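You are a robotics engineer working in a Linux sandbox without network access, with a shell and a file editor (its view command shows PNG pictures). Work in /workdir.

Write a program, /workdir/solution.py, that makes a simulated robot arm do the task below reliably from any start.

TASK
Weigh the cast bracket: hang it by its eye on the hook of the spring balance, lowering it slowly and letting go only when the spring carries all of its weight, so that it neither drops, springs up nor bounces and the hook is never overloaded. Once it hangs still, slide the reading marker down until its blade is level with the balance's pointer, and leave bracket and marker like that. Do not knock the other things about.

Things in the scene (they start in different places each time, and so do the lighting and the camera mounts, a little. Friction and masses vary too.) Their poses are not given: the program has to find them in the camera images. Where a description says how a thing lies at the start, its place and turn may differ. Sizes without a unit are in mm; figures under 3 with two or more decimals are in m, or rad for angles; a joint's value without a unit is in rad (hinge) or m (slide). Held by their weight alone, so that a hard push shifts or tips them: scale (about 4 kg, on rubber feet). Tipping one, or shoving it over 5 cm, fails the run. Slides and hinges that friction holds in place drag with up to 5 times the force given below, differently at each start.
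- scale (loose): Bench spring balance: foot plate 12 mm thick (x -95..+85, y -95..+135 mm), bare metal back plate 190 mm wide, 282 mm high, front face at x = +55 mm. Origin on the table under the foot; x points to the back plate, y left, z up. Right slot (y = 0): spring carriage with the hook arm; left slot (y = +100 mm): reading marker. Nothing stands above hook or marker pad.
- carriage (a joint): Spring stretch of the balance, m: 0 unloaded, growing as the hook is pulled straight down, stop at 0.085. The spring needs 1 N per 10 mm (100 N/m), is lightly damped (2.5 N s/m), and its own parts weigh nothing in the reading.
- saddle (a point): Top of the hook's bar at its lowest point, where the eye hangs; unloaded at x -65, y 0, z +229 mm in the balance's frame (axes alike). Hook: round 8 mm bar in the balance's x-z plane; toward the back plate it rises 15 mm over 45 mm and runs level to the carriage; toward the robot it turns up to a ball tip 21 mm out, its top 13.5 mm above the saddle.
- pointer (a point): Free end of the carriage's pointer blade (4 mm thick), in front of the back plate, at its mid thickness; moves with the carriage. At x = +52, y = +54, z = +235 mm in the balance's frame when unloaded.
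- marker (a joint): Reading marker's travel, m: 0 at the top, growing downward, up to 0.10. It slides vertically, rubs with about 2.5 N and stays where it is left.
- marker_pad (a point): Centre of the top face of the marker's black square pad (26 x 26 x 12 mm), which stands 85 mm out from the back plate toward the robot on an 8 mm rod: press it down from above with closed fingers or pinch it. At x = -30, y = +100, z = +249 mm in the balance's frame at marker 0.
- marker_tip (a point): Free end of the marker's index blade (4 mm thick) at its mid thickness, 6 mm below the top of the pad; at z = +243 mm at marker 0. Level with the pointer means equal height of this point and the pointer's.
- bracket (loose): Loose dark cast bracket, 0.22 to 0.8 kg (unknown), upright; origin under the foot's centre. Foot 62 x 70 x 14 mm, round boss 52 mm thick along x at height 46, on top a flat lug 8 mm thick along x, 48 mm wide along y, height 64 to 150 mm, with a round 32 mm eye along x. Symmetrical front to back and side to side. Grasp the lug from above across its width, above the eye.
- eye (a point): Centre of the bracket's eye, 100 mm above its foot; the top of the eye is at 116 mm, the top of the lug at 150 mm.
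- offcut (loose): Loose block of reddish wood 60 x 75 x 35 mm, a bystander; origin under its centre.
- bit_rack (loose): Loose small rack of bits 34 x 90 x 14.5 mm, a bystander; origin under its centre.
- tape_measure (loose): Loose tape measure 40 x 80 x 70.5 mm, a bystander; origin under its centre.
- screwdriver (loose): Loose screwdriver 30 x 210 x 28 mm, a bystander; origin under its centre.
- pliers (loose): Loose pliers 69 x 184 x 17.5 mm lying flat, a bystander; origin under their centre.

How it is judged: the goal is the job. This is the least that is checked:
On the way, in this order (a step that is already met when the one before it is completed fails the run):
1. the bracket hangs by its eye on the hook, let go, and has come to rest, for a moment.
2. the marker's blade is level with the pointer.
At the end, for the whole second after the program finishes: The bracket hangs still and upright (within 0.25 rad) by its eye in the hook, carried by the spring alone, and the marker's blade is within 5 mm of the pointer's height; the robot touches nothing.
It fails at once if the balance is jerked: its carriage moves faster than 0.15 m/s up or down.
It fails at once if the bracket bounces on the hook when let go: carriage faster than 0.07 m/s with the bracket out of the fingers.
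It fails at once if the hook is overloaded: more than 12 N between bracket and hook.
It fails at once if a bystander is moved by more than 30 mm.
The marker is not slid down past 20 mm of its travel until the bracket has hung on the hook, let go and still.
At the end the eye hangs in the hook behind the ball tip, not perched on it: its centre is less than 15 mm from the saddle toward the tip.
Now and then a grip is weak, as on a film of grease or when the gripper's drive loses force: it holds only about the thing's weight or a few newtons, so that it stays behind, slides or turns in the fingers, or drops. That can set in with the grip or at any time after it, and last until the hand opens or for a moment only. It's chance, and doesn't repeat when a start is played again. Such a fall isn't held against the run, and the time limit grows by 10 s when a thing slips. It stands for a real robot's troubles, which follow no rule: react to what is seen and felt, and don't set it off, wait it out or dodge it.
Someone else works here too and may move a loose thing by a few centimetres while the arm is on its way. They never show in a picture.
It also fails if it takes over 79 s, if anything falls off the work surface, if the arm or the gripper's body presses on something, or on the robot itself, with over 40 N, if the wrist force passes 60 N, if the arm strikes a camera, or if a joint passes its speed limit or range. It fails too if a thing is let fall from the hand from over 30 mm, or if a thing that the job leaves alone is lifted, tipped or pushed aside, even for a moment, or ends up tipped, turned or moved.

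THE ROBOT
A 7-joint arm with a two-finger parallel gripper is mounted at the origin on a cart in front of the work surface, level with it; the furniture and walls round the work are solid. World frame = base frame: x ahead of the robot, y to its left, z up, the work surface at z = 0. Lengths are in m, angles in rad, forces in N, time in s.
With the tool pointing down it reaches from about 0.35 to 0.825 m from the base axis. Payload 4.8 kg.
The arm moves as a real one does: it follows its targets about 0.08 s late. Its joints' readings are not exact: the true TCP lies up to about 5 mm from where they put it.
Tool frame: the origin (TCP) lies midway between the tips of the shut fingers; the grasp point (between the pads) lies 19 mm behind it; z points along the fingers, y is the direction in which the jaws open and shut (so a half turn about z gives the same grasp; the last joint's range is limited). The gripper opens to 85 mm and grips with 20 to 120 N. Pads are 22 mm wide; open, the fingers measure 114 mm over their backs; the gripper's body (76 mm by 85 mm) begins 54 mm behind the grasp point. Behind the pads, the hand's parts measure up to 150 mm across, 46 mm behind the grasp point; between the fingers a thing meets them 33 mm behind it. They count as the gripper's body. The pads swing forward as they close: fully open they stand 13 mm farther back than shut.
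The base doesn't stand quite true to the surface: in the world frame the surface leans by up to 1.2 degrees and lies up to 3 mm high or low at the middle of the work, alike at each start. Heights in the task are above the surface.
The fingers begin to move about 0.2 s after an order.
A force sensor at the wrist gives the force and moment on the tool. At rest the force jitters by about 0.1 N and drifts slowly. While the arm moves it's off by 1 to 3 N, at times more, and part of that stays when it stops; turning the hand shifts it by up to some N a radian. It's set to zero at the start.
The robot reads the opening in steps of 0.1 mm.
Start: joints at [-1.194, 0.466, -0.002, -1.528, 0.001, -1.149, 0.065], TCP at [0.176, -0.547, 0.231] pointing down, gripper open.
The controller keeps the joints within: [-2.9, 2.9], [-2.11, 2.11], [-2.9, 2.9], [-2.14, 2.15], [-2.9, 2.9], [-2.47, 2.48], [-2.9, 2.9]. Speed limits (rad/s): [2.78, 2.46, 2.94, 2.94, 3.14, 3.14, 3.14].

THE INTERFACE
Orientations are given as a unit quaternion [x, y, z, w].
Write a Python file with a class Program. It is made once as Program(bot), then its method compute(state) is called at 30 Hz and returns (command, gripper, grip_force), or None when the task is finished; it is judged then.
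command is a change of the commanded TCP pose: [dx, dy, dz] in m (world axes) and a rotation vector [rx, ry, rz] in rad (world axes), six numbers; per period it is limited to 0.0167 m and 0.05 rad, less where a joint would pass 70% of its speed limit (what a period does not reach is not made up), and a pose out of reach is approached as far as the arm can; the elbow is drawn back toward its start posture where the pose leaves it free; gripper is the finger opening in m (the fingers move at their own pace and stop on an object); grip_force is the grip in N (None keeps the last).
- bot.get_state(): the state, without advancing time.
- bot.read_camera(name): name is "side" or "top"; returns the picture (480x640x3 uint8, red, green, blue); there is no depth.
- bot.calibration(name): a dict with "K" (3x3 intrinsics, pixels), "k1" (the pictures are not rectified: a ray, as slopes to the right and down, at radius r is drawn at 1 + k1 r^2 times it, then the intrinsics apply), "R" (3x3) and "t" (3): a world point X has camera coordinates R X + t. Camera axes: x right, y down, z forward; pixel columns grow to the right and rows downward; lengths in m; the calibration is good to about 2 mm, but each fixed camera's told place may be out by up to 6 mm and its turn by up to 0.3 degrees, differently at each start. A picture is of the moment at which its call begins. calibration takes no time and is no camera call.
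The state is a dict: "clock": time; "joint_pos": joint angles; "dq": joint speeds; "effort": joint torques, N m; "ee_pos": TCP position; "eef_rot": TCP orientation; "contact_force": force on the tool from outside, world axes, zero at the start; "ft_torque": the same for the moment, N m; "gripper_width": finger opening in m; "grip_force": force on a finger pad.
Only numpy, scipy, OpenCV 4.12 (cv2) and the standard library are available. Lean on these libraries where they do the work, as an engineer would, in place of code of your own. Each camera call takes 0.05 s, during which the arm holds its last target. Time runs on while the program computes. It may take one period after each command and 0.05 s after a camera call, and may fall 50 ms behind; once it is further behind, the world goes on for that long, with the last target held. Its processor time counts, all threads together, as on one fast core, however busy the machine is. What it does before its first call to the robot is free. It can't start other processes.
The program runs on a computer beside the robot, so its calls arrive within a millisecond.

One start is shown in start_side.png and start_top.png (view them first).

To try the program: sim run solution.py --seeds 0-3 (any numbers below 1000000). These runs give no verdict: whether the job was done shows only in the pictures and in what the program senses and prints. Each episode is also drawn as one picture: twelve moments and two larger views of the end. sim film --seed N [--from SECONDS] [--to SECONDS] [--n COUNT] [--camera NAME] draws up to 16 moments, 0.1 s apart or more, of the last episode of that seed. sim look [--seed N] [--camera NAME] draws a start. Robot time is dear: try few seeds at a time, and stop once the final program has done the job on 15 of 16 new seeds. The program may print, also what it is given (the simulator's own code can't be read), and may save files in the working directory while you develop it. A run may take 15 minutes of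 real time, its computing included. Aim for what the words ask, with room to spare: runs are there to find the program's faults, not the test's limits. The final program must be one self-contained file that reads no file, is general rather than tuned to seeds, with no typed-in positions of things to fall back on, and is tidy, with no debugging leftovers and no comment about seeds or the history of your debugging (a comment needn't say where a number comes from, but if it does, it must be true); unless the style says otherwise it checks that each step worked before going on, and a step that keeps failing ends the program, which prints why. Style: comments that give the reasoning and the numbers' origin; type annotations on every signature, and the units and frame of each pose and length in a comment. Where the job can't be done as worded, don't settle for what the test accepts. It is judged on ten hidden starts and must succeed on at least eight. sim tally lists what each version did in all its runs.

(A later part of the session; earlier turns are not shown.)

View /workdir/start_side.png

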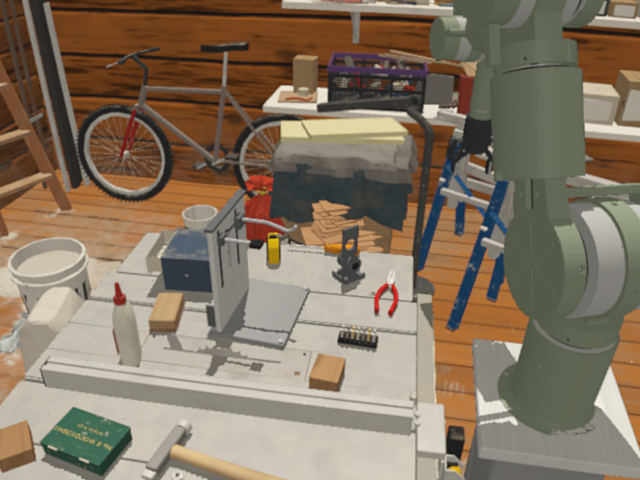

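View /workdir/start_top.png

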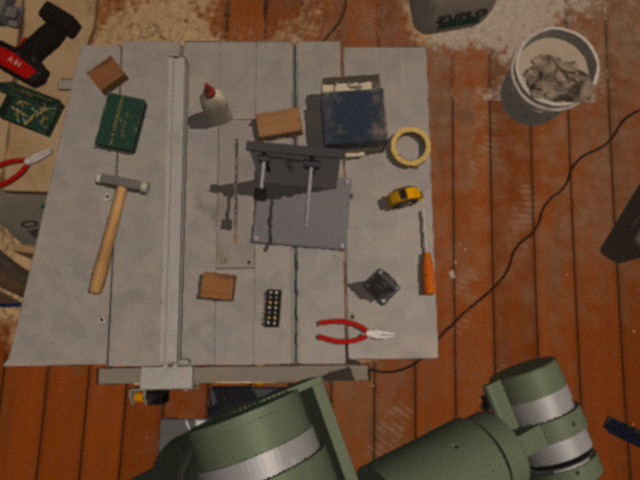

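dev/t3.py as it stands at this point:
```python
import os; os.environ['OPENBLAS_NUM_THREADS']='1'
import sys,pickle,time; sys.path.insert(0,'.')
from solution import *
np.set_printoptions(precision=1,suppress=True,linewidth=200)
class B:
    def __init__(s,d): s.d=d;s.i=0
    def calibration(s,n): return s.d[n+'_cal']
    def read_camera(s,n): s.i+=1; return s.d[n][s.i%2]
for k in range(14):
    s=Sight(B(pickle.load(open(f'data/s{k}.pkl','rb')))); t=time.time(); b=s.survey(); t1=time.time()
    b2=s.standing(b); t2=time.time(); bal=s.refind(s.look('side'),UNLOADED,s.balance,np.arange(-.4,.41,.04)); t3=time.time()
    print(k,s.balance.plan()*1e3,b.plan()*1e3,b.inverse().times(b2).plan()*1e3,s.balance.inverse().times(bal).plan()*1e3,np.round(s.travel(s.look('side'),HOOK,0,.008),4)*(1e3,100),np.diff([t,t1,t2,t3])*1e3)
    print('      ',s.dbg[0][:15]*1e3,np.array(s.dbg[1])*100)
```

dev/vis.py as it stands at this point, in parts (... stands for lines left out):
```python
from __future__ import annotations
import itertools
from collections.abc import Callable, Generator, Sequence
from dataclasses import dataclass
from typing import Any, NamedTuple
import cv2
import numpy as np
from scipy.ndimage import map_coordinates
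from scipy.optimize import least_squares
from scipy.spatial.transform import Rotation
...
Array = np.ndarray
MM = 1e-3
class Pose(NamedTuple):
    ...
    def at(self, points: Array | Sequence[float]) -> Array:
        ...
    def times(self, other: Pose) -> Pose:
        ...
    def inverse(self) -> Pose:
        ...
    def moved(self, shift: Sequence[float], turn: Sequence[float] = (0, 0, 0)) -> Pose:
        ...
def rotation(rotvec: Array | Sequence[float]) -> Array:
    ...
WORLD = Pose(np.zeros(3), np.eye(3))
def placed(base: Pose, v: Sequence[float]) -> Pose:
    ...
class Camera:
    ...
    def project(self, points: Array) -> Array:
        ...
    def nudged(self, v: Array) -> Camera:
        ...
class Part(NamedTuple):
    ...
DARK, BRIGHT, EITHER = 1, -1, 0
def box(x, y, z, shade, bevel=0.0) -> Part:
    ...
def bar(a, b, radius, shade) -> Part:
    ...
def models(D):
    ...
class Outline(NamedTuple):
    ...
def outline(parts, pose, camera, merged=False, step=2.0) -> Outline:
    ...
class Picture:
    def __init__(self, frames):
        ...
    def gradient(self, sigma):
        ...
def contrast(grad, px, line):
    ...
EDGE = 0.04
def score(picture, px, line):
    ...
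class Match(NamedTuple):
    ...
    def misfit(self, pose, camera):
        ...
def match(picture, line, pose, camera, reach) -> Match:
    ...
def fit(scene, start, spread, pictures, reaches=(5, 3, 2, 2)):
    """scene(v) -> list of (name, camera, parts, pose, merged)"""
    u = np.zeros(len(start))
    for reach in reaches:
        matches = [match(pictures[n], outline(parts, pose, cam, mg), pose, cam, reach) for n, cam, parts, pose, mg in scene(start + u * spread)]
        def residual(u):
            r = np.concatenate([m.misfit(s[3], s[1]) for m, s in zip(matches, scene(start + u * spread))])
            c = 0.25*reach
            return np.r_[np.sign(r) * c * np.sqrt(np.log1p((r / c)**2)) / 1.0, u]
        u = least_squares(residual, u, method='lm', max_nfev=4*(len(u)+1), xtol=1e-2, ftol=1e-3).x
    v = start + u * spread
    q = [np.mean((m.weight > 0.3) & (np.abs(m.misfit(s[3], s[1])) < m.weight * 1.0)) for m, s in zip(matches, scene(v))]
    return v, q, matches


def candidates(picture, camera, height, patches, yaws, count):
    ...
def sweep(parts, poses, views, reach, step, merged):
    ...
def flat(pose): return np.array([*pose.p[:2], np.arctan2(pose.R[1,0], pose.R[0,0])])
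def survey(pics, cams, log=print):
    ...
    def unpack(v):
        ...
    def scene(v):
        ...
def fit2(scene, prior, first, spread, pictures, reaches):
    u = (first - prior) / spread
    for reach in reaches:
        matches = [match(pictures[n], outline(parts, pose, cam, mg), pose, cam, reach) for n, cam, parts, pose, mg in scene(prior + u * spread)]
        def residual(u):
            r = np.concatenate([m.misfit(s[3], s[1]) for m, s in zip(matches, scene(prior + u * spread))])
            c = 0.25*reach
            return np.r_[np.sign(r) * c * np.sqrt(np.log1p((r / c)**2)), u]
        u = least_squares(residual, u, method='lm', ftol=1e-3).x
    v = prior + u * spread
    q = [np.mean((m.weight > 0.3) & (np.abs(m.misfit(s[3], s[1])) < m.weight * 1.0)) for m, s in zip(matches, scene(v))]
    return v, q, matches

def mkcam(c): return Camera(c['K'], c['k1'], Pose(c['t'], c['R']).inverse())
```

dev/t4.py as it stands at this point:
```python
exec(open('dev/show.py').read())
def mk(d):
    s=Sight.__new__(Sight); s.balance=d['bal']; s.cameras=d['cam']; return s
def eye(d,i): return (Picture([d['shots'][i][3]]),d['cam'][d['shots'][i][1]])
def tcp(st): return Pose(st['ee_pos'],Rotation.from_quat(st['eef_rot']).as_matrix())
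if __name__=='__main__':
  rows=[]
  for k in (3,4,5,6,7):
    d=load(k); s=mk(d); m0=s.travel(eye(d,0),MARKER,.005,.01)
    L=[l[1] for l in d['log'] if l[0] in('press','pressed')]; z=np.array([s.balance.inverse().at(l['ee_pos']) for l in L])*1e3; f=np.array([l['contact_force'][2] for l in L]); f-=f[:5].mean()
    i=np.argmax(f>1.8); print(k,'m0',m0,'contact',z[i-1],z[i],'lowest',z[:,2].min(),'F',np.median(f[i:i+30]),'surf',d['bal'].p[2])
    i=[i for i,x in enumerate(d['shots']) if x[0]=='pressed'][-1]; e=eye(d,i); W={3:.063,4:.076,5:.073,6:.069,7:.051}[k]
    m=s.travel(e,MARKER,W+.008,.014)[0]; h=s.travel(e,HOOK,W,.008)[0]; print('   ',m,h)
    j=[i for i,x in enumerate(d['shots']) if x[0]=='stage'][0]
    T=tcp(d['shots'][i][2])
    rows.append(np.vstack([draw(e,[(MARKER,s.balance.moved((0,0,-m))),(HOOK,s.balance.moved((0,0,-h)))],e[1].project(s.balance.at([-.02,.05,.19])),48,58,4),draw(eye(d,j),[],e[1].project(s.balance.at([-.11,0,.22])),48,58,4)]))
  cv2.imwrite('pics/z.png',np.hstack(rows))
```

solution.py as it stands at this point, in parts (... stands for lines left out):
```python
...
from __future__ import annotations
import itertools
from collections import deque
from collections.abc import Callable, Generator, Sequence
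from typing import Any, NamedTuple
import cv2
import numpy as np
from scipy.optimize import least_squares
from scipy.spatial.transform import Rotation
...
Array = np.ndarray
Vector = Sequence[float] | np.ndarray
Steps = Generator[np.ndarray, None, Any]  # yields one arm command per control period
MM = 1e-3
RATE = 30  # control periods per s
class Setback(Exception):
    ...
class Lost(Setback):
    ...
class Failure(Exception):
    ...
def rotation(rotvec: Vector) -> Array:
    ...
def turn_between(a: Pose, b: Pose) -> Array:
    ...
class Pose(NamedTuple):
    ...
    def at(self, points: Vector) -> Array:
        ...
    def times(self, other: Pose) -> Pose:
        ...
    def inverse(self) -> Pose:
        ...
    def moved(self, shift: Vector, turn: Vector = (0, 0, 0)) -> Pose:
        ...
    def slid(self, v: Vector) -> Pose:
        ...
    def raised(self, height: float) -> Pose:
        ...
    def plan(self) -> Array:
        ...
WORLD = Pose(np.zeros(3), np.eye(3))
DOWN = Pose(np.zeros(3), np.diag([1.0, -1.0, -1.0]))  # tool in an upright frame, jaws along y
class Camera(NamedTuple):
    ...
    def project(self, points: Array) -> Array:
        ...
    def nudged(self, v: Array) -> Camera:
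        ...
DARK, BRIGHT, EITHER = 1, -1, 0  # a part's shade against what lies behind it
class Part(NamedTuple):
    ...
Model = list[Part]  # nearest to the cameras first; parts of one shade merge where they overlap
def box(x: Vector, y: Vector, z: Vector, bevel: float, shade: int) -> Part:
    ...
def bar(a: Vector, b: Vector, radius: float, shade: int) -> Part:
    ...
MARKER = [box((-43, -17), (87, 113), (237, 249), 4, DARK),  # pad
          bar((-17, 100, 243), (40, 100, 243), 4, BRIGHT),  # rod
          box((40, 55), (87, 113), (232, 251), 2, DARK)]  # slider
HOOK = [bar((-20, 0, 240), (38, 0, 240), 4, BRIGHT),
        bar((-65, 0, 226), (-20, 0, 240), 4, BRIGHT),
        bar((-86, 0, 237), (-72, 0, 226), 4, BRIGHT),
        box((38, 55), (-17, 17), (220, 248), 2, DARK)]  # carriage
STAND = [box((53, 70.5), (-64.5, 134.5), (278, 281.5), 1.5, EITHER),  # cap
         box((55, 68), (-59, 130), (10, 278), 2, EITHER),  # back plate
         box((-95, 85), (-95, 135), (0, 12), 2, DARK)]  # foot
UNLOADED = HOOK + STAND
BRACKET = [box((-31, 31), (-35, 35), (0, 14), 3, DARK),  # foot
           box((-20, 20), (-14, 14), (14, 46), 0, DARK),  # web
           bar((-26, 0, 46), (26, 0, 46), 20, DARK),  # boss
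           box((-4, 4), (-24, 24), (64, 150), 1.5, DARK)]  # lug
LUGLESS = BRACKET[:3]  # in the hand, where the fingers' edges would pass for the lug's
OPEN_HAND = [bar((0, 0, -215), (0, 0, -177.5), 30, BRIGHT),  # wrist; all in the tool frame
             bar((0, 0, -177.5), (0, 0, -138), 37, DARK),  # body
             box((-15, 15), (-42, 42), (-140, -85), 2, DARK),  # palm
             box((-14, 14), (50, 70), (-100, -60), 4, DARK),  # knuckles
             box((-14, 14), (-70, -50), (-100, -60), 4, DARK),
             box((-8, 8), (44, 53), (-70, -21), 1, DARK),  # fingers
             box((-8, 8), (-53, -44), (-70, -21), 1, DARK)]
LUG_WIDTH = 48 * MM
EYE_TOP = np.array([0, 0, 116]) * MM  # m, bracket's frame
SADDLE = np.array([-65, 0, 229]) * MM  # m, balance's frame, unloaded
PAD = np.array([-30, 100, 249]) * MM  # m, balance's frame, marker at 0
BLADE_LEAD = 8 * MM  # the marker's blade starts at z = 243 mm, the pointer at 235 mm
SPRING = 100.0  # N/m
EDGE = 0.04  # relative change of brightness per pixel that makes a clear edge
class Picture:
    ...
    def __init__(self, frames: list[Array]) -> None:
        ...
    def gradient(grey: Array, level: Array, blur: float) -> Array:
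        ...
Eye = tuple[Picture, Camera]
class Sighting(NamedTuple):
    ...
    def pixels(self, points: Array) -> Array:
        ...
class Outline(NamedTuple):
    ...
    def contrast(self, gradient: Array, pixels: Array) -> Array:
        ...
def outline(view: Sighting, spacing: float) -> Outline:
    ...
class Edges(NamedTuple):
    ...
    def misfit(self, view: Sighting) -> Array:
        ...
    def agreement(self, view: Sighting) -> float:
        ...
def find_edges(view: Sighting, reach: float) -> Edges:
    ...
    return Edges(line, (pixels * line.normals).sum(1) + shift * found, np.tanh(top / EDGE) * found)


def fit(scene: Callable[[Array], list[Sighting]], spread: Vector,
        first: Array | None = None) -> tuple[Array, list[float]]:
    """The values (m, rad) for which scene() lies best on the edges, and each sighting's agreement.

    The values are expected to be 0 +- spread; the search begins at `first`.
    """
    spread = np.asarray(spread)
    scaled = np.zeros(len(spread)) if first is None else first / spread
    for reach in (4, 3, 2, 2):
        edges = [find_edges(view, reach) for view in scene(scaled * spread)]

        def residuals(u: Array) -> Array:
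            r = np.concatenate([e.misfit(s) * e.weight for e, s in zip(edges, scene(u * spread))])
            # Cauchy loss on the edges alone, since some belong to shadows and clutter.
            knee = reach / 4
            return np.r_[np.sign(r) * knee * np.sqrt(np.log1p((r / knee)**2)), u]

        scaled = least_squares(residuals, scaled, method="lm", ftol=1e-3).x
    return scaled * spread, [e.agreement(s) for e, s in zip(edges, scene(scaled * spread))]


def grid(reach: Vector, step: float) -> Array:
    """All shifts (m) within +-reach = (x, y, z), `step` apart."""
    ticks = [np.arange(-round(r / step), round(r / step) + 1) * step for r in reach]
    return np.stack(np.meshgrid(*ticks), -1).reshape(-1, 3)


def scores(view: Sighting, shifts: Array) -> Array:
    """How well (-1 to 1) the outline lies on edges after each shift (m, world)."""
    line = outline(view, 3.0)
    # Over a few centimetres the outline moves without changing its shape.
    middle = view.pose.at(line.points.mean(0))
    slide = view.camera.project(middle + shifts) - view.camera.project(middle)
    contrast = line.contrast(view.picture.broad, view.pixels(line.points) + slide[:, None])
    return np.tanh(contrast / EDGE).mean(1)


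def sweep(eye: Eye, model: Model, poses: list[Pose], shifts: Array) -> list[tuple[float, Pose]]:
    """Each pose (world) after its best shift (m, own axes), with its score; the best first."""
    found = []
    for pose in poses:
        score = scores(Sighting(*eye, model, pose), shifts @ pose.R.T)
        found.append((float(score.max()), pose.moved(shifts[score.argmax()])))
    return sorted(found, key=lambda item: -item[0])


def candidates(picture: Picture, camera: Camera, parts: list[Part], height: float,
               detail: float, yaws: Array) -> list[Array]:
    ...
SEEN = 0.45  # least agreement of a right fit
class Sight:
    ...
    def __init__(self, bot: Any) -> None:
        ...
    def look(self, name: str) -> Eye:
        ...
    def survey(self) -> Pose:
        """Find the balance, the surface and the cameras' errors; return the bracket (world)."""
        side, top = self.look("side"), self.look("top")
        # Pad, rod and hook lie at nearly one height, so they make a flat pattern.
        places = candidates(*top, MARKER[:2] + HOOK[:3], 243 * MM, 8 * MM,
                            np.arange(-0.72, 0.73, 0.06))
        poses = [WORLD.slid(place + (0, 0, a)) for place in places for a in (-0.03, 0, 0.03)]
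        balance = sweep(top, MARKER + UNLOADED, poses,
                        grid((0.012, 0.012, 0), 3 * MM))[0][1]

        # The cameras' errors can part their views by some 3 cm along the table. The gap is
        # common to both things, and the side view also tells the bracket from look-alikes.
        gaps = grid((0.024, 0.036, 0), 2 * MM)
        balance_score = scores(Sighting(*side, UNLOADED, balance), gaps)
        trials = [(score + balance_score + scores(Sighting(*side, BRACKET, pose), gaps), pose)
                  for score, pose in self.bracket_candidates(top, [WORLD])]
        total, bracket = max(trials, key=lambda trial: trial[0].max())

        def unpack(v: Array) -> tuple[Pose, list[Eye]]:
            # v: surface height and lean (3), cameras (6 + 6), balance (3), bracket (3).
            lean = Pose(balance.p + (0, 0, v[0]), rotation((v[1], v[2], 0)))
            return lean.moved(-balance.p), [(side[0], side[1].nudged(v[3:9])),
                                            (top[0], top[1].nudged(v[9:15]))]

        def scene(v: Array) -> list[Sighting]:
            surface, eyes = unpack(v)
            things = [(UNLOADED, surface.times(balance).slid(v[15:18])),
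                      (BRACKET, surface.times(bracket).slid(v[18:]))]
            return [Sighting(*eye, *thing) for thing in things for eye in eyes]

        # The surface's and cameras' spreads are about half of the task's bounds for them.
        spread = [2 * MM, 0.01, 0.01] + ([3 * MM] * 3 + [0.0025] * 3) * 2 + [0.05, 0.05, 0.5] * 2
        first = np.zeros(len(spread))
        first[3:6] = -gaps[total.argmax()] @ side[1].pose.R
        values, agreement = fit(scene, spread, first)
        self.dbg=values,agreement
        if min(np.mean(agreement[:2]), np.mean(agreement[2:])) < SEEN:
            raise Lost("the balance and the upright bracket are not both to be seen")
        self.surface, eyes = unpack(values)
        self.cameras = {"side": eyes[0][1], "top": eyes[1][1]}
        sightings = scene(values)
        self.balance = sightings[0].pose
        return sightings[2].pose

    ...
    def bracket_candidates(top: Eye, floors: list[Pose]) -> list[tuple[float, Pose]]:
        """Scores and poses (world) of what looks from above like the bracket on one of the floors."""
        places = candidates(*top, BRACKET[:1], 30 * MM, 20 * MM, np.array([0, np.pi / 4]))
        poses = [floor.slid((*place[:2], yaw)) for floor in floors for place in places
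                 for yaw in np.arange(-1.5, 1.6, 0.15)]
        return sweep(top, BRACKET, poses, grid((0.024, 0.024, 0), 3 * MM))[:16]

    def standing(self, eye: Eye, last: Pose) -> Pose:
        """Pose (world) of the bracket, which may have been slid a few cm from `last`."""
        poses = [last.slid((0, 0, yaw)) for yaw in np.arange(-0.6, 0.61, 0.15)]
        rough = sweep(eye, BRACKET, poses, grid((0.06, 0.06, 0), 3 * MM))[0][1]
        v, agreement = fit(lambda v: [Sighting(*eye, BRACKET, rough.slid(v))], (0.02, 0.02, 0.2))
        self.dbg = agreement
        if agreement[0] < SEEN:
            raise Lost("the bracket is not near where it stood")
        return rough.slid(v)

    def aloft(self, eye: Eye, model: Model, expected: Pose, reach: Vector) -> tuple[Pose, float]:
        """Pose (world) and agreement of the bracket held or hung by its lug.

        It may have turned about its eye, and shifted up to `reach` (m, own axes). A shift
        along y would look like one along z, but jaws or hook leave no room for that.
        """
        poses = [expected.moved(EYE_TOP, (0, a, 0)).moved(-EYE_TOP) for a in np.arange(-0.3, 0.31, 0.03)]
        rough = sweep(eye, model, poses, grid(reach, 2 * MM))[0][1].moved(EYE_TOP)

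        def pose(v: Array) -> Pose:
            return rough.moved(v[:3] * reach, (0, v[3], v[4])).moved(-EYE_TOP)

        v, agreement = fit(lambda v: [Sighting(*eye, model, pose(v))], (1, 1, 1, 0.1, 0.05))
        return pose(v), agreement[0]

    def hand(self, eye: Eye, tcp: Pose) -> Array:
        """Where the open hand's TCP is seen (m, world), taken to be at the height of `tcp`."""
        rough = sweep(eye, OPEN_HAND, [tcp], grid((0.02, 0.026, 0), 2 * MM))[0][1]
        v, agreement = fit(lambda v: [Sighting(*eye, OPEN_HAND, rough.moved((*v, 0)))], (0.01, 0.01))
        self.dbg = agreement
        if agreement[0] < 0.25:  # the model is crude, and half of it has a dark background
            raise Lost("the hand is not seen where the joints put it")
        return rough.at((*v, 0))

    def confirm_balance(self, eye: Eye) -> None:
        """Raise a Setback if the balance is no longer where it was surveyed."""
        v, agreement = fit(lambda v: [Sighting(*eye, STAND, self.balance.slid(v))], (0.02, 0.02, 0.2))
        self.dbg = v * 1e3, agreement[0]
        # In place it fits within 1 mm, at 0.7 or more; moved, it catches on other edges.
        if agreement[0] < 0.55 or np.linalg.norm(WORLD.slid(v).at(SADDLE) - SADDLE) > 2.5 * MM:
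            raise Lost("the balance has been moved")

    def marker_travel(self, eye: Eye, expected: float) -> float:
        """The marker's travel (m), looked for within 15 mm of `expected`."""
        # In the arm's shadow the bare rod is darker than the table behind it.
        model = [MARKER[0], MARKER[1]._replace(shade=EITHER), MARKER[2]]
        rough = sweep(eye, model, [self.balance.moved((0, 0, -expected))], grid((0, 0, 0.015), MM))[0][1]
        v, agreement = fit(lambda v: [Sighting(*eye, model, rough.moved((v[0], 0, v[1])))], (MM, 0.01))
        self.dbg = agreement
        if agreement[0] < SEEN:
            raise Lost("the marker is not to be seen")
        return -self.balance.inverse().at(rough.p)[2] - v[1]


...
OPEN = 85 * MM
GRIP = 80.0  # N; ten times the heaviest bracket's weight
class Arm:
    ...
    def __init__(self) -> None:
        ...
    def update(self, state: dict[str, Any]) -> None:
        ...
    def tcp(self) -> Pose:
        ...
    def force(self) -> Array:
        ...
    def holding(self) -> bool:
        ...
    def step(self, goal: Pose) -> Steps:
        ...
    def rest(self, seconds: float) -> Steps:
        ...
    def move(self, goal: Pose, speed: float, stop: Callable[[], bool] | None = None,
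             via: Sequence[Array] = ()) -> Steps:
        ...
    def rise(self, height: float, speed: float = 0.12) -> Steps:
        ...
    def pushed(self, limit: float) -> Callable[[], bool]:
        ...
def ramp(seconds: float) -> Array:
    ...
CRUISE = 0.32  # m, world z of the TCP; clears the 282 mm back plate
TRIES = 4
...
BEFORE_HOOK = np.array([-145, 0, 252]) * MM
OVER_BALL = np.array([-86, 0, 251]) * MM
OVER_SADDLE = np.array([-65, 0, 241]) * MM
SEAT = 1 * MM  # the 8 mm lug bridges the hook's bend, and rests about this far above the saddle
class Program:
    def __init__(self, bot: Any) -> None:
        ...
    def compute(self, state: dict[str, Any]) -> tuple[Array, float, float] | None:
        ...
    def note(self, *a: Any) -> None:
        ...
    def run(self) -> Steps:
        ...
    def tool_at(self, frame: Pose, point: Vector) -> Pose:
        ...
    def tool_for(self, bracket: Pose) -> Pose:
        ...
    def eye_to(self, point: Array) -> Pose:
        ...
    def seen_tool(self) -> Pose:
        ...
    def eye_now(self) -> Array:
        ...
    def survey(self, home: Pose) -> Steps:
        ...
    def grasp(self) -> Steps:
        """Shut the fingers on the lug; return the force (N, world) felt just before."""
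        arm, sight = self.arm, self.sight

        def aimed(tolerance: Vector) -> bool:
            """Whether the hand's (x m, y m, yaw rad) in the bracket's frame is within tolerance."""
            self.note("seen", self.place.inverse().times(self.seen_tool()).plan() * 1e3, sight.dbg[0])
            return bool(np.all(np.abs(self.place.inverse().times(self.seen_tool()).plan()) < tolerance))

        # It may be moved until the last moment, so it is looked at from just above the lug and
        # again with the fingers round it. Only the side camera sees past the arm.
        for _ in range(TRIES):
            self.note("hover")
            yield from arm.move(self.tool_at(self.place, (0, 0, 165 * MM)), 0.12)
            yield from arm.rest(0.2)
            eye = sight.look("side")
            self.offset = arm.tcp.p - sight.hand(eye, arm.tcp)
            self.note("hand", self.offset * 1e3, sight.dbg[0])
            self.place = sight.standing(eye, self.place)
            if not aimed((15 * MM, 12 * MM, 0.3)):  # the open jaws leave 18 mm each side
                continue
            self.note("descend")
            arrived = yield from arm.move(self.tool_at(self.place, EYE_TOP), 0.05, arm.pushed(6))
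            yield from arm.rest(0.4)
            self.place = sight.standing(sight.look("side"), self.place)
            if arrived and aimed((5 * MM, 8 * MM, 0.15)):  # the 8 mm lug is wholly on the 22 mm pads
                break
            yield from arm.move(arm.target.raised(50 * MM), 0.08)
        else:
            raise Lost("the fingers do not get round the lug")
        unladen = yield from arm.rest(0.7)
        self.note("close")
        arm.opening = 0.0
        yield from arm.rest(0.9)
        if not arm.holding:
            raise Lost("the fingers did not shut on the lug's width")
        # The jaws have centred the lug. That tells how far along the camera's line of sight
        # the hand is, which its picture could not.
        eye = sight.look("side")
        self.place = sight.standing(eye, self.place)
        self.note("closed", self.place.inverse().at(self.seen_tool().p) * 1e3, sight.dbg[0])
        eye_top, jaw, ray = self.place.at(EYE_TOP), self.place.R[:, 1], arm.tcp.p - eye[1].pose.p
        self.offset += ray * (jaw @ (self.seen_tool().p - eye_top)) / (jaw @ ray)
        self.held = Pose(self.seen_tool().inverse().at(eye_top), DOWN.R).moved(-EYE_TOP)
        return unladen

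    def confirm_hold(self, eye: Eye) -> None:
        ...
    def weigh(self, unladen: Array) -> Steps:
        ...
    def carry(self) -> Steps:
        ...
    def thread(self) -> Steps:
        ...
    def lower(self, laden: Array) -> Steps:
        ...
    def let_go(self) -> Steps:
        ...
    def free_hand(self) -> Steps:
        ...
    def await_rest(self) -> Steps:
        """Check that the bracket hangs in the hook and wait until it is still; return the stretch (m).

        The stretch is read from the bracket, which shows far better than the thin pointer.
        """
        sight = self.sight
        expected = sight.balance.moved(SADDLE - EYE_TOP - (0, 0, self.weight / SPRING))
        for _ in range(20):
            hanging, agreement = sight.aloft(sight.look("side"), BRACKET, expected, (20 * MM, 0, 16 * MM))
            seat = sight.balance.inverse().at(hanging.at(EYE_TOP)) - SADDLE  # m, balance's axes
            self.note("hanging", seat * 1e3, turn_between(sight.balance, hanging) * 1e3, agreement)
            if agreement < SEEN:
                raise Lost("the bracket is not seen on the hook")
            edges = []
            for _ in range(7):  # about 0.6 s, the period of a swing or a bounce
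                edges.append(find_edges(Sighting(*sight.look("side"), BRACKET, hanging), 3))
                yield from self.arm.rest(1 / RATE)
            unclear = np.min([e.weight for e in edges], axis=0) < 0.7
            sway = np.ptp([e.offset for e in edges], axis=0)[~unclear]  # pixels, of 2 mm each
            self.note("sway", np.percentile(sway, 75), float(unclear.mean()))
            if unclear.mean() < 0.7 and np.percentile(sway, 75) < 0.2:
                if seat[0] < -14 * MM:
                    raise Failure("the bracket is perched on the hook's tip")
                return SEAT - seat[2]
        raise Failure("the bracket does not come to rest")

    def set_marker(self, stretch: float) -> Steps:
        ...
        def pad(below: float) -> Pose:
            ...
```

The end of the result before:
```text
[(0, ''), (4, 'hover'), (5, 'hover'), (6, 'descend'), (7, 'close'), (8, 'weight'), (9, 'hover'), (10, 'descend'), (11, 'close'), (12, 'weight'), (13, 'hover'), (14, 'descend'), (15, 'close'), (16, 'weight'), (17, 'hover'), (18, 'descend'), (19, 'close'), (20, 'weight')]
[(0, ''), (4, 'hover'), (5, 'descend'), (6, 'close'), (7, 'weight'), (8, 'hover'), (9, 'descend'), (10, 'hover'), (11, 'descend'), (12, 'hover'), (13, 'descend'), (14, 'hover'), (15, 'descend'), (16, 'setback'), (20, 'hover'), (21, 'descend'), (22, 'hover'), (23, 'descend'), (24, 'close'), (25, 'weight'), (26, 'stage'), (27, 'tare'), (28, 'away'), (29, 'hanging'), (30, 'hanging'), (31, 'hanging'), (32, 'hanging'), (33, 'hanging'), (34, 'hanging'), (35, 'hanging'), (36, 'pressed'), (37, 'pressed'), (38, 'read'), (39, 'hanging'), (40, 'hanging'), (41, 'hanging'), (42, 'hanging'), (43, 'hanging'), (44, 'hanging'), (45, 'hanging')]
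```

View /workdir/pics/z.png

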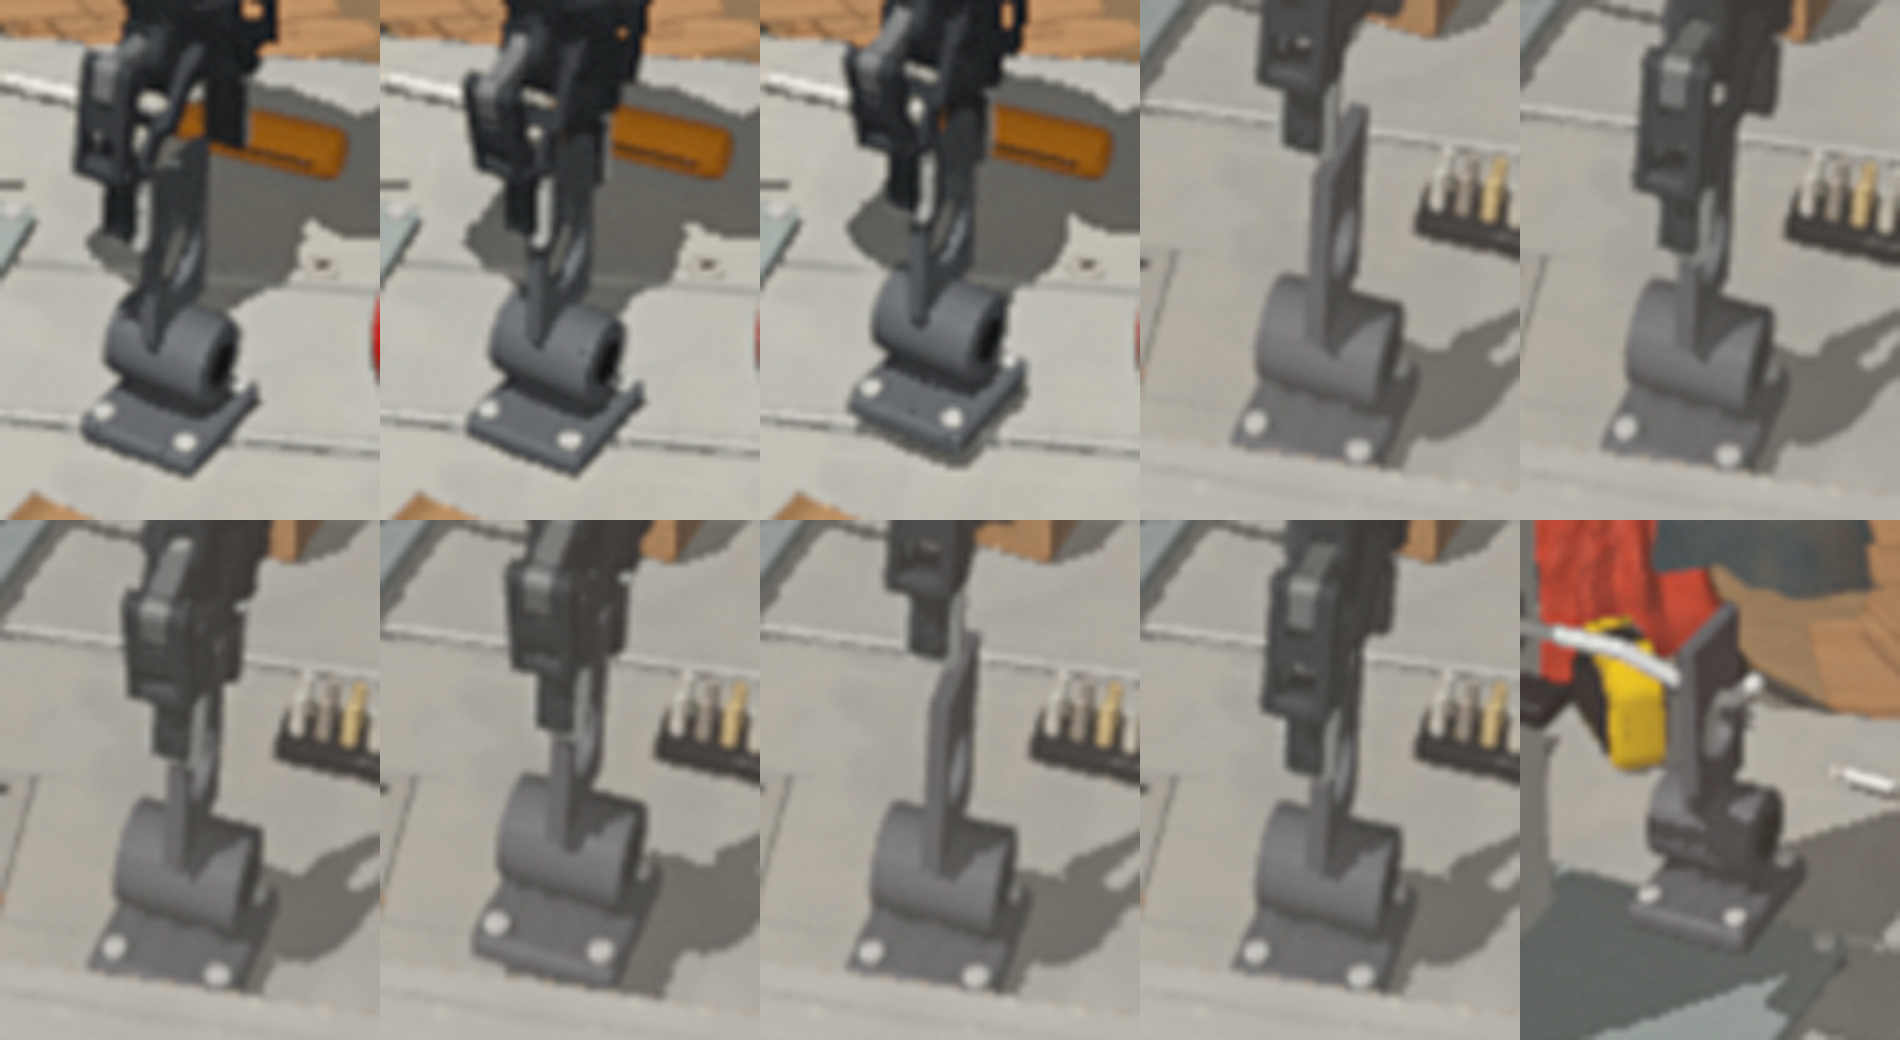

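```bash
cd /workdir; cp solution.py dev/v_old.py; python3 - <<'E'
exec(open('dev/dr.py').read())
# triangulate the bolt heads from the survey fits
from scipy.ndimage import maximum_filter
obs=[]
for k in range(14):
    s=Sight(B(pickle.load(open(f'data/s{k}.pkl','rb')))); b=s.survey()
    for n in ('side','top'):
        e=s.look(n); g=e[0].rgb.mean(2); r=cv2.GaussianBlur(g,(0,0),1)-cv2.GaussianBlur(g,(0,0),2.5)
        for sx in (1,-1):
            for sy in ((1,) if n=='side' else (1,-1)):
                p=e[1].project(b.at(np.array([22*sx,26*sy,16])*MM)); x,y=np.round(p).astype(int); w=r[y-3:y+4,x-3:x+4]
                if w.max()>10:
                    w=np.clip(w-w.max()*.4,0,None); yy,xx=np.mgrid[-3:4,-3:4]; obs.append((e[1],b,sx,sy,np.array([x+(w*xx).sum()/w.sum(),y+(w*yy).sum()/w.sum()])))
r=least_squares(lambda v:np.concatenate([c.project(b.at(v*(sx,sy,1)*MM))-p for c,b,sx,sy,p in obs]),[22,26,16.],loss='cauchy',f_scale=.5); print(len(obs),r.x,np.median(abs(r.fun)))
E
python3 - <<'E'
s=open('solution.py').read()
def rep(a,b):
    global s
    assert s.count(a)>=1,a
    s=s.replace(a,b)
def between(a,b,new):
    global s
    i=s.index(a); j=s.index(b,i) if b else len(s); s=s[:i]+new+s[j:]
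between("BRACKET = [box","OPEN_HAND",'''BOLTS = [bar((x, y, 14), (x, y, 17), 4.5, BRIGHT) for y in (26, -26) for x in (22, -22)]
BRACKET_FOOT = box((-31, 31), (-35, 35), (0, 14), 3, DARK)
# In the hand the lug is left out, as the fingers' edges would pass for its own.
LUGLESS = [*BOLTS[:2],
           bar((-26, 0, 46), (26, 0, 46), 20, DARK),  # boss
           box((-20, 20), (-14, 14), (14, 46), 0, DARK),  # web
           *BOLTS[2:], BRACKET_FOOT]
BRACKET = [box((-4, 4), (-24, 24), (64, 150), 1.5, DARK), *LUGLESS]
''')
rep("BRACKET[:1]","[BRACKET_FOOT]")
rep('''        first: Array | None = None) -> tuple''','''        first: Array | None = None, reaches: Vector = (2, 1.5)) -> tuple''')
rep("for reach in (4, 3, 2, 2):","for reach in reaches:")
rep("the search begins at `first`.","the search begins at `first`, and looks for\n    edges within each of `reaches` (pixels) in turn.")
rep("fit(scene, spread, first)","fit(scene, spread, first, (4, 3, 2, 2))")
rep("self.balance.slid(v))], (0.02, 0.02, 0.2))","self.balance.slid(v))], (0.02, 0.02, 0.2),\n                           reaches=(4, 3, 2))")
rep("def scores(view: Sighting, shifts: Array) -> Array:","def scores(view: Sighting, shifts: Array, fine: bool = False) -> Array:")
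rep("line = outline(view, 3.0)","line = outline(view, 1.5 if fine else 3.0)")
rep("    contrast = line.contrast(view.picture.broad, view","    gradient = view.picture.sharp if fine else view.picture.broad\n    contrast = line.contrast(gradient, view")
rep("poses: list[Pose], shifts: Array) -> list[tuple[float, Pose]]:","poses: list[Pose], shifts: Array,\n          fine: bool = False) -> list[tuple[float, Pose]]:")
rep("shifts @ pose.R.T)","shifts @ pose.R.T, fine)")
between("    def standing(","        self.dbg = agreement",'''    def standing(self, eye: Eye, model: Model, last: Pose) -> Pose:
        """Pose (world) of the bracket, which may have been slid a few cm from `last`."""
        poses = [last.slid((0, 0, yaw)) for yaw in np.arange(-0.6, 0.61, 0.15)]
        rough = sweep(eye, model, poses, grid((0.06, 0.06, 0), 3 * MM))[0][1]
        poses = [rough.slid((0, 0, yaw)) for yaw in np.arange(-0.2, 0.21, 0.05)]
        rough = sweep(eye, model, poses, grid((0.012, 0.016, 0), MM), fine=True)[0][1]
        v, agreement = fit(lambda v: [Sighting(*eye, model, rough.slid(v))], (0.02, 0.02, 0.2))
''')
rep("grid(reach, 2 * MM))[0][1].moved(EYE_TOP)","grid(reach, MM), fine=True)[0][1].moved(EYE_TOP)")
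rep("grid((0, 0, 0.015), MM))[0][1]","grid((0, 0, 0.015), MM), fine=True)[0][1]")
rep("OPEN_HAND, rough.moved((*v, 0)))], (0.01, 0.01))","OPEN_HAND, rough.moved((*v, 0)))], (0.01, 0.01),\n                           reaches=(3, 2))")
rep("self.place = sight.standing(eye, self.place)\n            if not","self.place = sight.standing(eye, BRACKET, self.place)\n            if not")
rep("sight.standing(sight.look(\"side\"), self.place)","sight.standing(sight.look(\"side\"), LUGLESS, self.place)")
rep("sight.standing(eye, self.place)","sight.standing(eye, LUGLESS, self.place)")
open('solution.py','w').write(s)
E
cat > dev/bench.py <<'E'
exec(open('dev/t4.py').read().split("if __name__")[0])
import solution
for k in map(int,sys.argv[1:]):
    d=load(k); S=d['shots']
    class Bo:
        i=0
        def calibration(s,n): return d['cal'][n]
        def read_camera(s,n): s.i+=1; return S[s.i-1][3]
    s=Sight(Bo()); b=s.survey(); print('seed',k,np.array(s.dbg[1])*100); ref=b
    for i,(tag,n,st,im) in enumerate(S[4:],4):
        if n!='side' or tag=='setback': continue
        e=(Picture([im]),s.cameras['side']); T=tcp(st); t=time.time()
        if tag=='hover':
            ref=s.standing(e,BRACKET,b); print('  hover',b.inverse().times(ref).plan()*1e3,round(s.dbg[0],2),round(time.time()-t,2)); b=ref
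        elif tag in('descend','close'):
            print('  ',tag,end=' ')
            for M in (BRACKET,LUGLESS): b=s.standing(e,M,ref); print(ref.inverse().times(b).plan()*1e3,round(s.dbg[0],2),end=' | ')
            print(); T0=T
        elif tag in('weight','stage'):
            held=Pose(T0.inverse().at(b.at(EYE_TOP)),DOWN.R).moved(-EYE_TOP); ex=T.times(held)
            if tag=='stage':
                off=T0.p-b.at(EYE_TOP); ex=Pose(T.p-off,T.R@DOWN.R).moved(-EYE_TOP)
            p,a=s.aloft(e,LUGLESS,ex,(0,0,.036)); print('  ',tag,(ex.inverse().at(p.at(EYE_TOP))-EYE_TOP)[2:]*1e3,turn_between(ex,p)*1e3,round(a,2),round(time.time()-t,2))
        elif tag=='away':
            W=np.mean([l[1]['contact_force'][2] for l in d['log'] if l[0]=='let go'][-10:])-np.mean([l[1]['contact_force'][2] for l in d['log'] if l[0]=='thread'][-10:])
            ex=s.balance.moved(SADDLE-EYE_TOP-(0,0,W/100)); p,a=s.aloft(e,BRACKET,ex,(.02,0,.016)); print('   hang W %.2f'%W,(s.balance.inverse().at(p.at(EYE_TOP))-SADDLE)*1e3,turn_between(ex,p)*1e3,round(a,2),round(time.time()-t,2))
        elif tag=='pressed': print('   marker %.1f'%(1e3*s.marker_travel(e,W/100)),round(s.dbg[0],2))
E
python3 dev/bench.py 2 3 4 5 6 7 8 9 10 11
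```

```text
78 [21.3 26.2 16.6] 0.24381776350216455
seed 2 [81.9 75.1 94.1 90.9]
  hover [18.8 -2.7  0.2] 0.88 0.1
  hover [ 0.  -0.2 -2.7] 0.88 0.1
   descend [-0.4  0.3  9.2] 0.84 | [-0.1  0.3 16.3] 0.85 | 
   close [  0.3  -0.9 -11.4] 0.76 | [ 0.4 -1.   1.7] 0.86 | 
   weight [0.4] [1.3 2.9 9.3] 0.6 0.04
  hover [  0.8  -0.  -19.2] 0.89 0.1
   descend [-0.3 -0.  11.1] 0.92 | [ 0.   0.1 10.4] 0.86 | 
   close [-0.  -1.1 -8.2] 0.75 | [ 0.3 -1.   9.7] 0.86 | 
   weight [0.5] [ 1.1  2.1 18.2] 0.66 0.03
  hover [  0.2  -1.9 -18.6] 0.85 0.11
   descend [-0.3  0.1 11.7] 0.91 | [ 0.1  0.1 11.5] 0.84 | 
   close [  0.1  -1.  -11.2] 0.74 | [ 0.4 -0.9 10.5] 0.86 | 
   weight [0.6] [ 2.3  5.  18.2] 0.65 0.03
  hover [  0.3  -1.2 -20. ] 0.86 0.1
   descend [-0.3  0.2 10.1] 0.92 | [-0.1  0.2 19.7] 0.87 | 
   close [ 0.  -0.9 -7.4] 0.76 | [ 0.1 -0.9 14.4] 0.86 | 
   weight [-0.2] [ 1.5  3.  19.1] 0.67 0.03
seed 3 [ 88.   81.3  98.  100. ]
  hover [-15.9  19.4   9.8] 0.99 0.1
  hover [ 0.  -0.2  2.6] 0.97 0.09
   descend [ 0.2 -0.1 -4.5] 0.85 | [  0.   -0.2 -16.8] 0.94 | 
   close [ 0.6  4.1 -2.5] 0.81 | [ 0.5  4.  -6.5] 0.94 | 
   stage [-0.8] [-0.3 11.8  5.5] 0.88 0.03
   hang W 6.52 [  0.2   0.  -63.2] [-0.5 17.6  6. ] 0.97 0.17
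   marker 57.9 0.73
   marker 67.0 0.7
seed 4 [77.6 81.4 93.8 96.9]
  hover [ 0.2 -0.5 13.3] 0.98 0.1
   descend [ 0.3 -0.4 -9.4] 0.85 | [  0.2  -0.5 -10. ] 0.91 | 
   close [ 0.7 -2.2 -7.2] 0.81 | [  0.7  -2.3 -13.6] 0.92 | 
   weight [0.1] [1.9 6.6 3.9] 0.93 0.03
   stage [0.2] [ 2.3 12.5  5.2] 0.83 0.03
  hover [-0.5  1.  11.1] 0.99 0.1
   descend [ 0.1 -0.1 -2.5] 0.86 | [ 0.3 -0.3 -5.9] 0.91 | 
   close [ 0.3 -3.1  9.3] 0.8 | [ 0.4 -3.1 11.5] 0.91 | 
   weight [0.4] [1.2 4.3 3.9] 0.93 0.03
   stage [0.6] [ 2.  10.3  6.4] 0.81 0.03
   hang W 7.73 [ -0.3  -0.  -75.6] [-1.2 -7.   4.8] 0.87 0.17
   marker 67.4 0.9
   marker 84.3 0.9
seed 5 [78.2 84.6 86.  86.3]
  hover [-0.1 -0.2 18.4] 0.92 0.11
   descend [ 0.4 -0.5 -2.7] 0.93 | [ -0.2  -0.9 -46.2] 0.83 | 
   close [ 0.8 -0.6 -4.2] 0.79 | [  0.2  -0.9 -31.7] 0.86 | 
   weight [0.1] [ -2.2  -2.5 -20.2] 0.86 0.03
   stage [1.4] [-0.4 -3.5 -6.1] 0.8 0.04
   hang W 7.60 [ -0.5  -0.  -72.1] [  0.1   0.1 -10.4] 0.92 0.18
   marker 64.9 0.75
   marker 80.4 0.85
seed 6 [83.9 87.8 96.1 96.9]
  hover [ 0.3  0.1 14.4] 0.93 0.1
   descend [ 0.2  0.  -2.6] 0.85 | [  0.3  -0.2 -14.2] 0.96 | 
   close [ 0.4  0.9 -6.5] 0.8 | [  0.3   0.7 -13.2] 0.94 | 
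   weight [0.] [ -0.    1.4 -13.7] 0.96 0.03
   stage [-1.] [  1.4  49.8 -28.1] 0.86 0.04
   hang W 7.18 [ -0.8   0.  -68.2] [  0.6  20.5 -32. ] 0.95 0.17
   marker 60.9 0.89
   marker 77.0 0.92
seed 7 [ 70.2  76.6  93.9 100. ]
  hover [ -0.4  -0.4 -22.8] 0.97 0.09
   descend [ 0.  -0.1 -0.6] 0.91 | [-0.5 -0.  13.5] 0.93 | 
   close [-0.4 -1.6  4.7] 0.81 | [-0.7 -1.5  6.9] 0.9 | 
   weight [-0.] [ 3.  -4.1 23.8] 0.93 0.03
   stage [-1.] [ 0.3  0.7 35.2] 0.69 0.04
   hang W 5.08 [  0.7  -0.  -50.1] [ 2.6 10.2 63.8] 0.88 0.2
   marker 43.2 0.8
   marker 59.1 0.77
seed 8 [85.1 91.3 97.3 95.8]
  hover [ 8.7 12.9  6.1] 0.85 0.11
  hover [0.  0.3 4.3] 0.86 0.11
   descend [ 0.  -0.3 -0.3] 0.76 | [ 0.  -0.4 -2.2] 0.83 | 
  hover [-0.   0.4  2.3] 0.85 0.11
   descend [ 0.1 -0.3 -0. ] 0.75 | [-0.  -0.5 -0.4] 0.85 | 
   close [ 0.3  8.2 13.8] 0.81 | [ 0.4  8.1 18.6] 0.95 | 
   weight [0.] [0.1 8.1 1.1] 0.97 0.04
   stage [-0.] [  0.6  -7.3 -19.9] 0.97 0.04
   hang W 6.62 [ -0.1   0.  -67.2] [ 0.8 -6.3  7. ] 0.99 0.17
   marker 61.9 0.89
   marker 75.8 0.92
seed 9 [73.6 86.2 95.3 98.6]
  hover [-17.8 -12.9  12.9] 0.95 0.11
  hover [ 0.   0.1 -1.1] 0.93 0.11
   descend [  0.3  -0.1 -10.9] 0.83 | [ 0.7 -0.1 -4.6] 0.88 | 
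   close [  0.7  -1.3 -13.8] 0.8 | [  1.   -1.4 -14.7] 0.88 | 
   weight [-0.7] [ -1.6 -10.7 -38.9] 0.89 0.03
   stage [-0.6] [  2.6 -22.5 -32.8] 0.92 0.03
   hang W 7.82 [ -2.1  -0.  -76.4] [  5.4 -46.8  -3. ] 0.64 0.16
   marker 72.2 0.74
   marker 84.0 0.77
   marker 85.8 0.84
seed 10 [84.5 86.4 95.4 88.7]
  hover [ 0.2 -1.3  2.3] 0.92 0.09
  hover [ 0.1 -0.6  3.9] 0.9 0.09
   descend [-0.  -0.3 -7.3] 0.78 | [ -0.   -0.2 -11. ] 0.97 | 
   close [ 0.  -5.2 13. ] 0.67 | [-0.  -5.2  6.4] 0.8 | 
   weight [-0.] [0.  3.4 7.3] 0.81 0.03
   stage [0.2] [ 2.  14.1  1.2] 0.87 0.03
   hang W 7.16 [  0.4  -0.  -68. ] [ 1.   7.7 -8.2] 0.91 0.17
   marker 59.2 0.88
   marker 76.2 0.87
seed 11 [77.7 69.8 84.5 82.7]
  hover [ 0.2 -0.7  2.7] 0.83 0.1
   descend [ 0.  -0.3  6.8] 0.73 | [ 0.  -0.4  8.1] 0.74 | 
   close [ 0.6 -0.5 -2. ] 0.7 | [ 0.6 -0.7  2.5] 0.74 | 
   weight [-1.4] [-0.1 -0.8 -1.1] 0.9 0.03
  hover [-0.5  1.3 41. ] 0.82 0.11
   descend [ 0.  -0.2  3.1] 0.73 | [-0.1 -0.3  0.8] 0.74 | 
  hover [ 0.   0.4 -1. ] 0.82 0.12
   descend [ 0.1 -0.1  3.4] 0.72 | [-0.  -0.4  1.5] 0.74 | 
  hover [ 0.1  0.3 -1.9] 0.81 0.12
   descend [-0.  -0.   5.4] 0.73 | [-0.1 -0.2  2. ] 0.74 | 
  hover [ 0.1  0.3 -0.8] 0.82 0.11
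   descend [ 0.  -0.1  2.5] 0.73 | [-0.  -0.3  0.7] 0.75 | 
  hover [ 0.   0.4 -1.6] 0.81 0.11
   descend [ 0.1 -0.1  4.2] 0.73 | [-0.  -0.4  2.7] 0.75 | 
  hover [ 0.   0.3 -3.3] 0.81 0.12
   descend [0.  0.  8.1] 0.73 | [-0.  -0.3  1.3] 0.74 | 
   close [  1.2 -10.6  20.3] 0.81 | [  1.3 -10.7  24.1] 0.91 | 
   weight [0.] [0.2 3.7 0.1] 0.8 0.04
   stage [-1.9] [ -2.6 -13.5   4.3] 0.84 0.04
   hang W 2.98 [ -4.6  -0.  -28.3] [ -7.9 -40.8  32.5] 0.73 0.19
   marker 23.2 0.92
   marker 38.4 0.92
```

```bash
cd /workdir; python3 - <<'E'
s=open('solution.py').read()
s=s.replace("for x in (22, -22)","for x in (21.5, -21.5)").replace("(20 * MM, 0, 16 * MM))","(20 * MM, 0, 7 * MM))")
open('solution.py','w').write(s)
E
cat > dev/inject.py <<'E'

_Logged=Program
class Program(_Logged):
    fired=None
    def compute(s,state):
        r=super().compute(state)
        if r is None: return r
        if s.fired is None:
            if MODE=='transit' and s.tag=='carry' and state['ee_pos'][2]>.245 and np.linalg.norm(state['ee_pos'][:2]-s.place.p[:2])>.015: s.fired=state['clock']
            if MODE=='hook' and s.tag=='thread' and s.eye_now()[0]>-.085: s.fired=state['clock']
            if MODE=='back' and s.tag=='thread':
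                s.fired=-9; real=s.sight.confirm_balance
                def once(e):
                    s.sight.confirm_balance=real; raise Lost('injected')
                s.sight.confirm_balance=once
            if s.fired: print('inject',MODE,state['clock'])
        if s.fired and state['clock']<s.fired+.25: return r[0],.050,r[2]
        return r
E
cat > dev/inj.sh <<'E'
cd /workdir; (cat solution.py dev/wrap.py; echo "MODE='$1'"; cat dev/inject.py) > dev/inj_$1.py; sim run dev/inj_$1.py --seeds $2 | tee dev/inj_$1.log | cut -c1-300
f=$(grep -o '/workdir/data/run_[0-9]*.pkl' dev/inj_$1.log | head -1); mv $f data/r$2.pkl
E
bash dev/inj.sh transit 20; bash dev/inj.sh hook 21; bash dev/inj.sh back 22
```

```text
seed 20: ran (24.23 s, 2.32 s of it while the program computed)
  peaks (forces smoothed over 0.04 s; joint_speed as a share of its limit): {'wrist_N': 19.54, 'joint_speed': 0.25}; upsets: ['bracket was moved 26 mm at 3.1 s']
  printed:
    /workdir/data/run_1799219551720269643.pkl
    0.0 survey [ 461.2 -113.5  367.5] [ 666.  -169.6   13.6] [71.  75.1 91.2 78.1]
    4.0 hand [-4.  -3.3  0.1] 0.6408
    4.0 seen [ 16.2 -22.4  -6.4] 0.9703
    4.8 hand [-3.8 -3.1  0. ] 0.6443
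    4.8 seen [-2.4  0.9  0.9] 0.9510
    6.3 seen [-2.7  1.1  8.5] 0.9577
    7.9 closed [  0.1   2.5 117. ] 0.9315
    9.8 weight 2.3325
    9.8 aloft [-0.   0.  -0.1] [-1.7  4.2 -2.6] 0.9028
    inject transit 11.2167
    Setback: the grip gave way.
    Setback: the balance and the upright bracket are not both to be seen.
    Setback: the balance and the upright bracket are not both to be seen.
    Setback: the balance and the upright bracket are not both to be seen.
    Stopped: the bracket was not hung in 4 tries.
seed 20 drawn, picture: /workdir/pics/film_27_20.png
1 run
seed 21: ran (32.32 s, 0.92 s of it while the program computed)
  peaks (forces smoothed over 0.04 s; joint_speed as a share of its limit): {'wrist_N': 27.36, 'joint_speed': 0.27}
  printed:
    /workdir/data/run_1799219591694062558.pkl
    0.0 survey [ 489.7   39.5 -679.8] [ 684.4 -149.3 -162.9] [80.4 82.7 87.6 86.9]
    4.6 hand [ 0.8 -7.  -0. ] 0.4242
    4.6 seen [ -4.6   2.6 -13.2] 0.8761
    6.1 seen [-2.1 -2.2 -0.9] 0.7927
    7.8 closed [  0.3  -0.  117.2] 0.8537
    9.7 weight 6.9443
    9.7 aloft [0.  0.  0.6] [ 1.9  2.6 -7.1] 0.8415
    12.9 balance [-0.2  0.7  4. ] 0.8131
    12.9 aloft [ 0.   0.  -0.7] [ -2.8 -16.9  -2. ] 0.7973
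    inject hook 14.7167
    15.7 tare [ 3.8 -1.2 69.6]
    15.7 lower [0.  0.5 2.1] 0.7934
    18.6 hanging [  0.4   0.  -69.1] [ -3.  -18.1   9.5] 0.8333
    19.3 sway 0.4855 0.0784
    19.3 hanging [  0.4   0.  -68.6] [-1.6 -9.8  9.2] 0.8431
    20.0 sway 0.3785 0.1176
    20.0 hanging [  0.4   0.  -68.1] [-1.6 -9.5  9. ] 0.8252
    20.7 sway 0.2145 0.1262
    20.7 hanging [  0.4   0.  -67.8] [-1.1 -6.4 11.5] 0.8350
    21.4 sway 0.1195 0.1262
    26.2 pressed 0.0668 0.0660
    27.0 read 0.0597 0.8689 0.0172
    29.5 pressed 0.0831 0.0825
    30.3 read 0.0760 0.9167 0.0008
    30.3 hanging [  0.4   0.  -68. ] [-1.3 -8.1  8.5] 0.8155
    31.0 sway 0.0246 0.1165
    Done: the spring is stretched 69.0 mm (6.90 N), the blade is +1.0 mm above the pointer.
seed 21 drawn, picture: /workdir/pics/film_28_21.png
1 run
seed 22: ran (70.61 s, 1.48 s of it while the program computed)
  peaks (forces smoothed over 0.04 s; joint_speed as a share of its limit): {'wrist_N': 26.8, 'joint_speed': 0.32}
  printed:
    /workdir/data/run_1799219653084054806.pkl
    0.0 survey [452.2  51.3  68.7] [ 660.6 -179.    61.5] [86.8 87.4 82.6 88.9]
    4.6 hand [ 2.2 -1.7 -0. ] 0.5430
    4.6 seen [-3.7  0.8 -2.3] 0.7431
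    6.1 seen [-3.2 -0.6  7.4] 0.7467
    7.7 closed [  0.4  -0.6 116.6] 0.6933
    9.6 weight -0.1451
    9.6 aloft [  0.   -0.  -14.2] [-0.3  5.8 16.2] 0.7467
    Setback: the bracket slipped in the fingers.
    12.5 hand [ 2.6 -2.3 -0.1] 0.5490
    12.5 seen [  0.2  -0.8 -28.8] 0.7545
    14.0 seen [-0.4 -0.1 14.9] 0.7467
    15.7 closed [ -0.6  -0.2 117.1] 0.6800
    17.6 weight 3.3916
    17.6 aloft [-0.   0.  -2.2] [-0.1  0.3 -8.5] 0.9067
    21.4 balance [-0.   0.6  3.3] 0.8493
    21.4 aloft [0.  0.  0.9] [ 0.6 -9.2  5.2] 0.9559
    inject back 21.4333
    24.8 tare [-3.8 -0.2  2.5]
    Setback: injected.
    37.3 survey [449.7  51.1  94.6] [ 658.7 -178.2   61.1] [86.8 86.8 84.4 92.6]
    41.8 hand [ 4.1 -3.6 -0.1] 0.5506
    41.8 seen [-1.9 -0.4  1. ] 0.7339
    43.4 seen [-2.1  0.  -5.4] 0.7368
    45.0 closed [  0.7   0.5 117.1] 0.6933
    46.9 weight 3.3897
    46.9 aloft [ 0.   0.  -2.4] [ 0.1 -0.3  2.6] 0.8267
    50.7 balance [-0.   0.3  2.1] 0.8527
    50.7 aloft [0.  0.  1.2] [ 0.3 -3.5 15.3] 0.9559
    54.1 tare [ 0.7 -1.   1.7]
    54.1 lower [-0.   0.2  2.4] 0.8396
    57.3 relief 0.0011 [21.7 -6.4  0.4] [-65.1  -0.2 195.8]
    60.6 hanging [  0.7   0.  -32. ] [-0.5 18.  25.6] 0.8922
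    61.2 sway 0.0452 0.0392
    64.6 pressed 0.0310 0.0304
    65.5 read 0.0252 0.8125 0.0158
    67.8 pressed 0.0462 0.0459
    68.6 read 0.0406 0.9062 0.0004
    68.6 hanging [ -5.3   0.  -31.3] [  2.2 -37.6  22.4] 0.7030
    69.3 sway 0.0260 0.1980
    Done: the spring is stretched 32.3 mm (3.23 N), the blade is -0.3 mm above the pointer.
seed 22 drawn, picture: /workdir/pics/film_29_22.png
1 run
```

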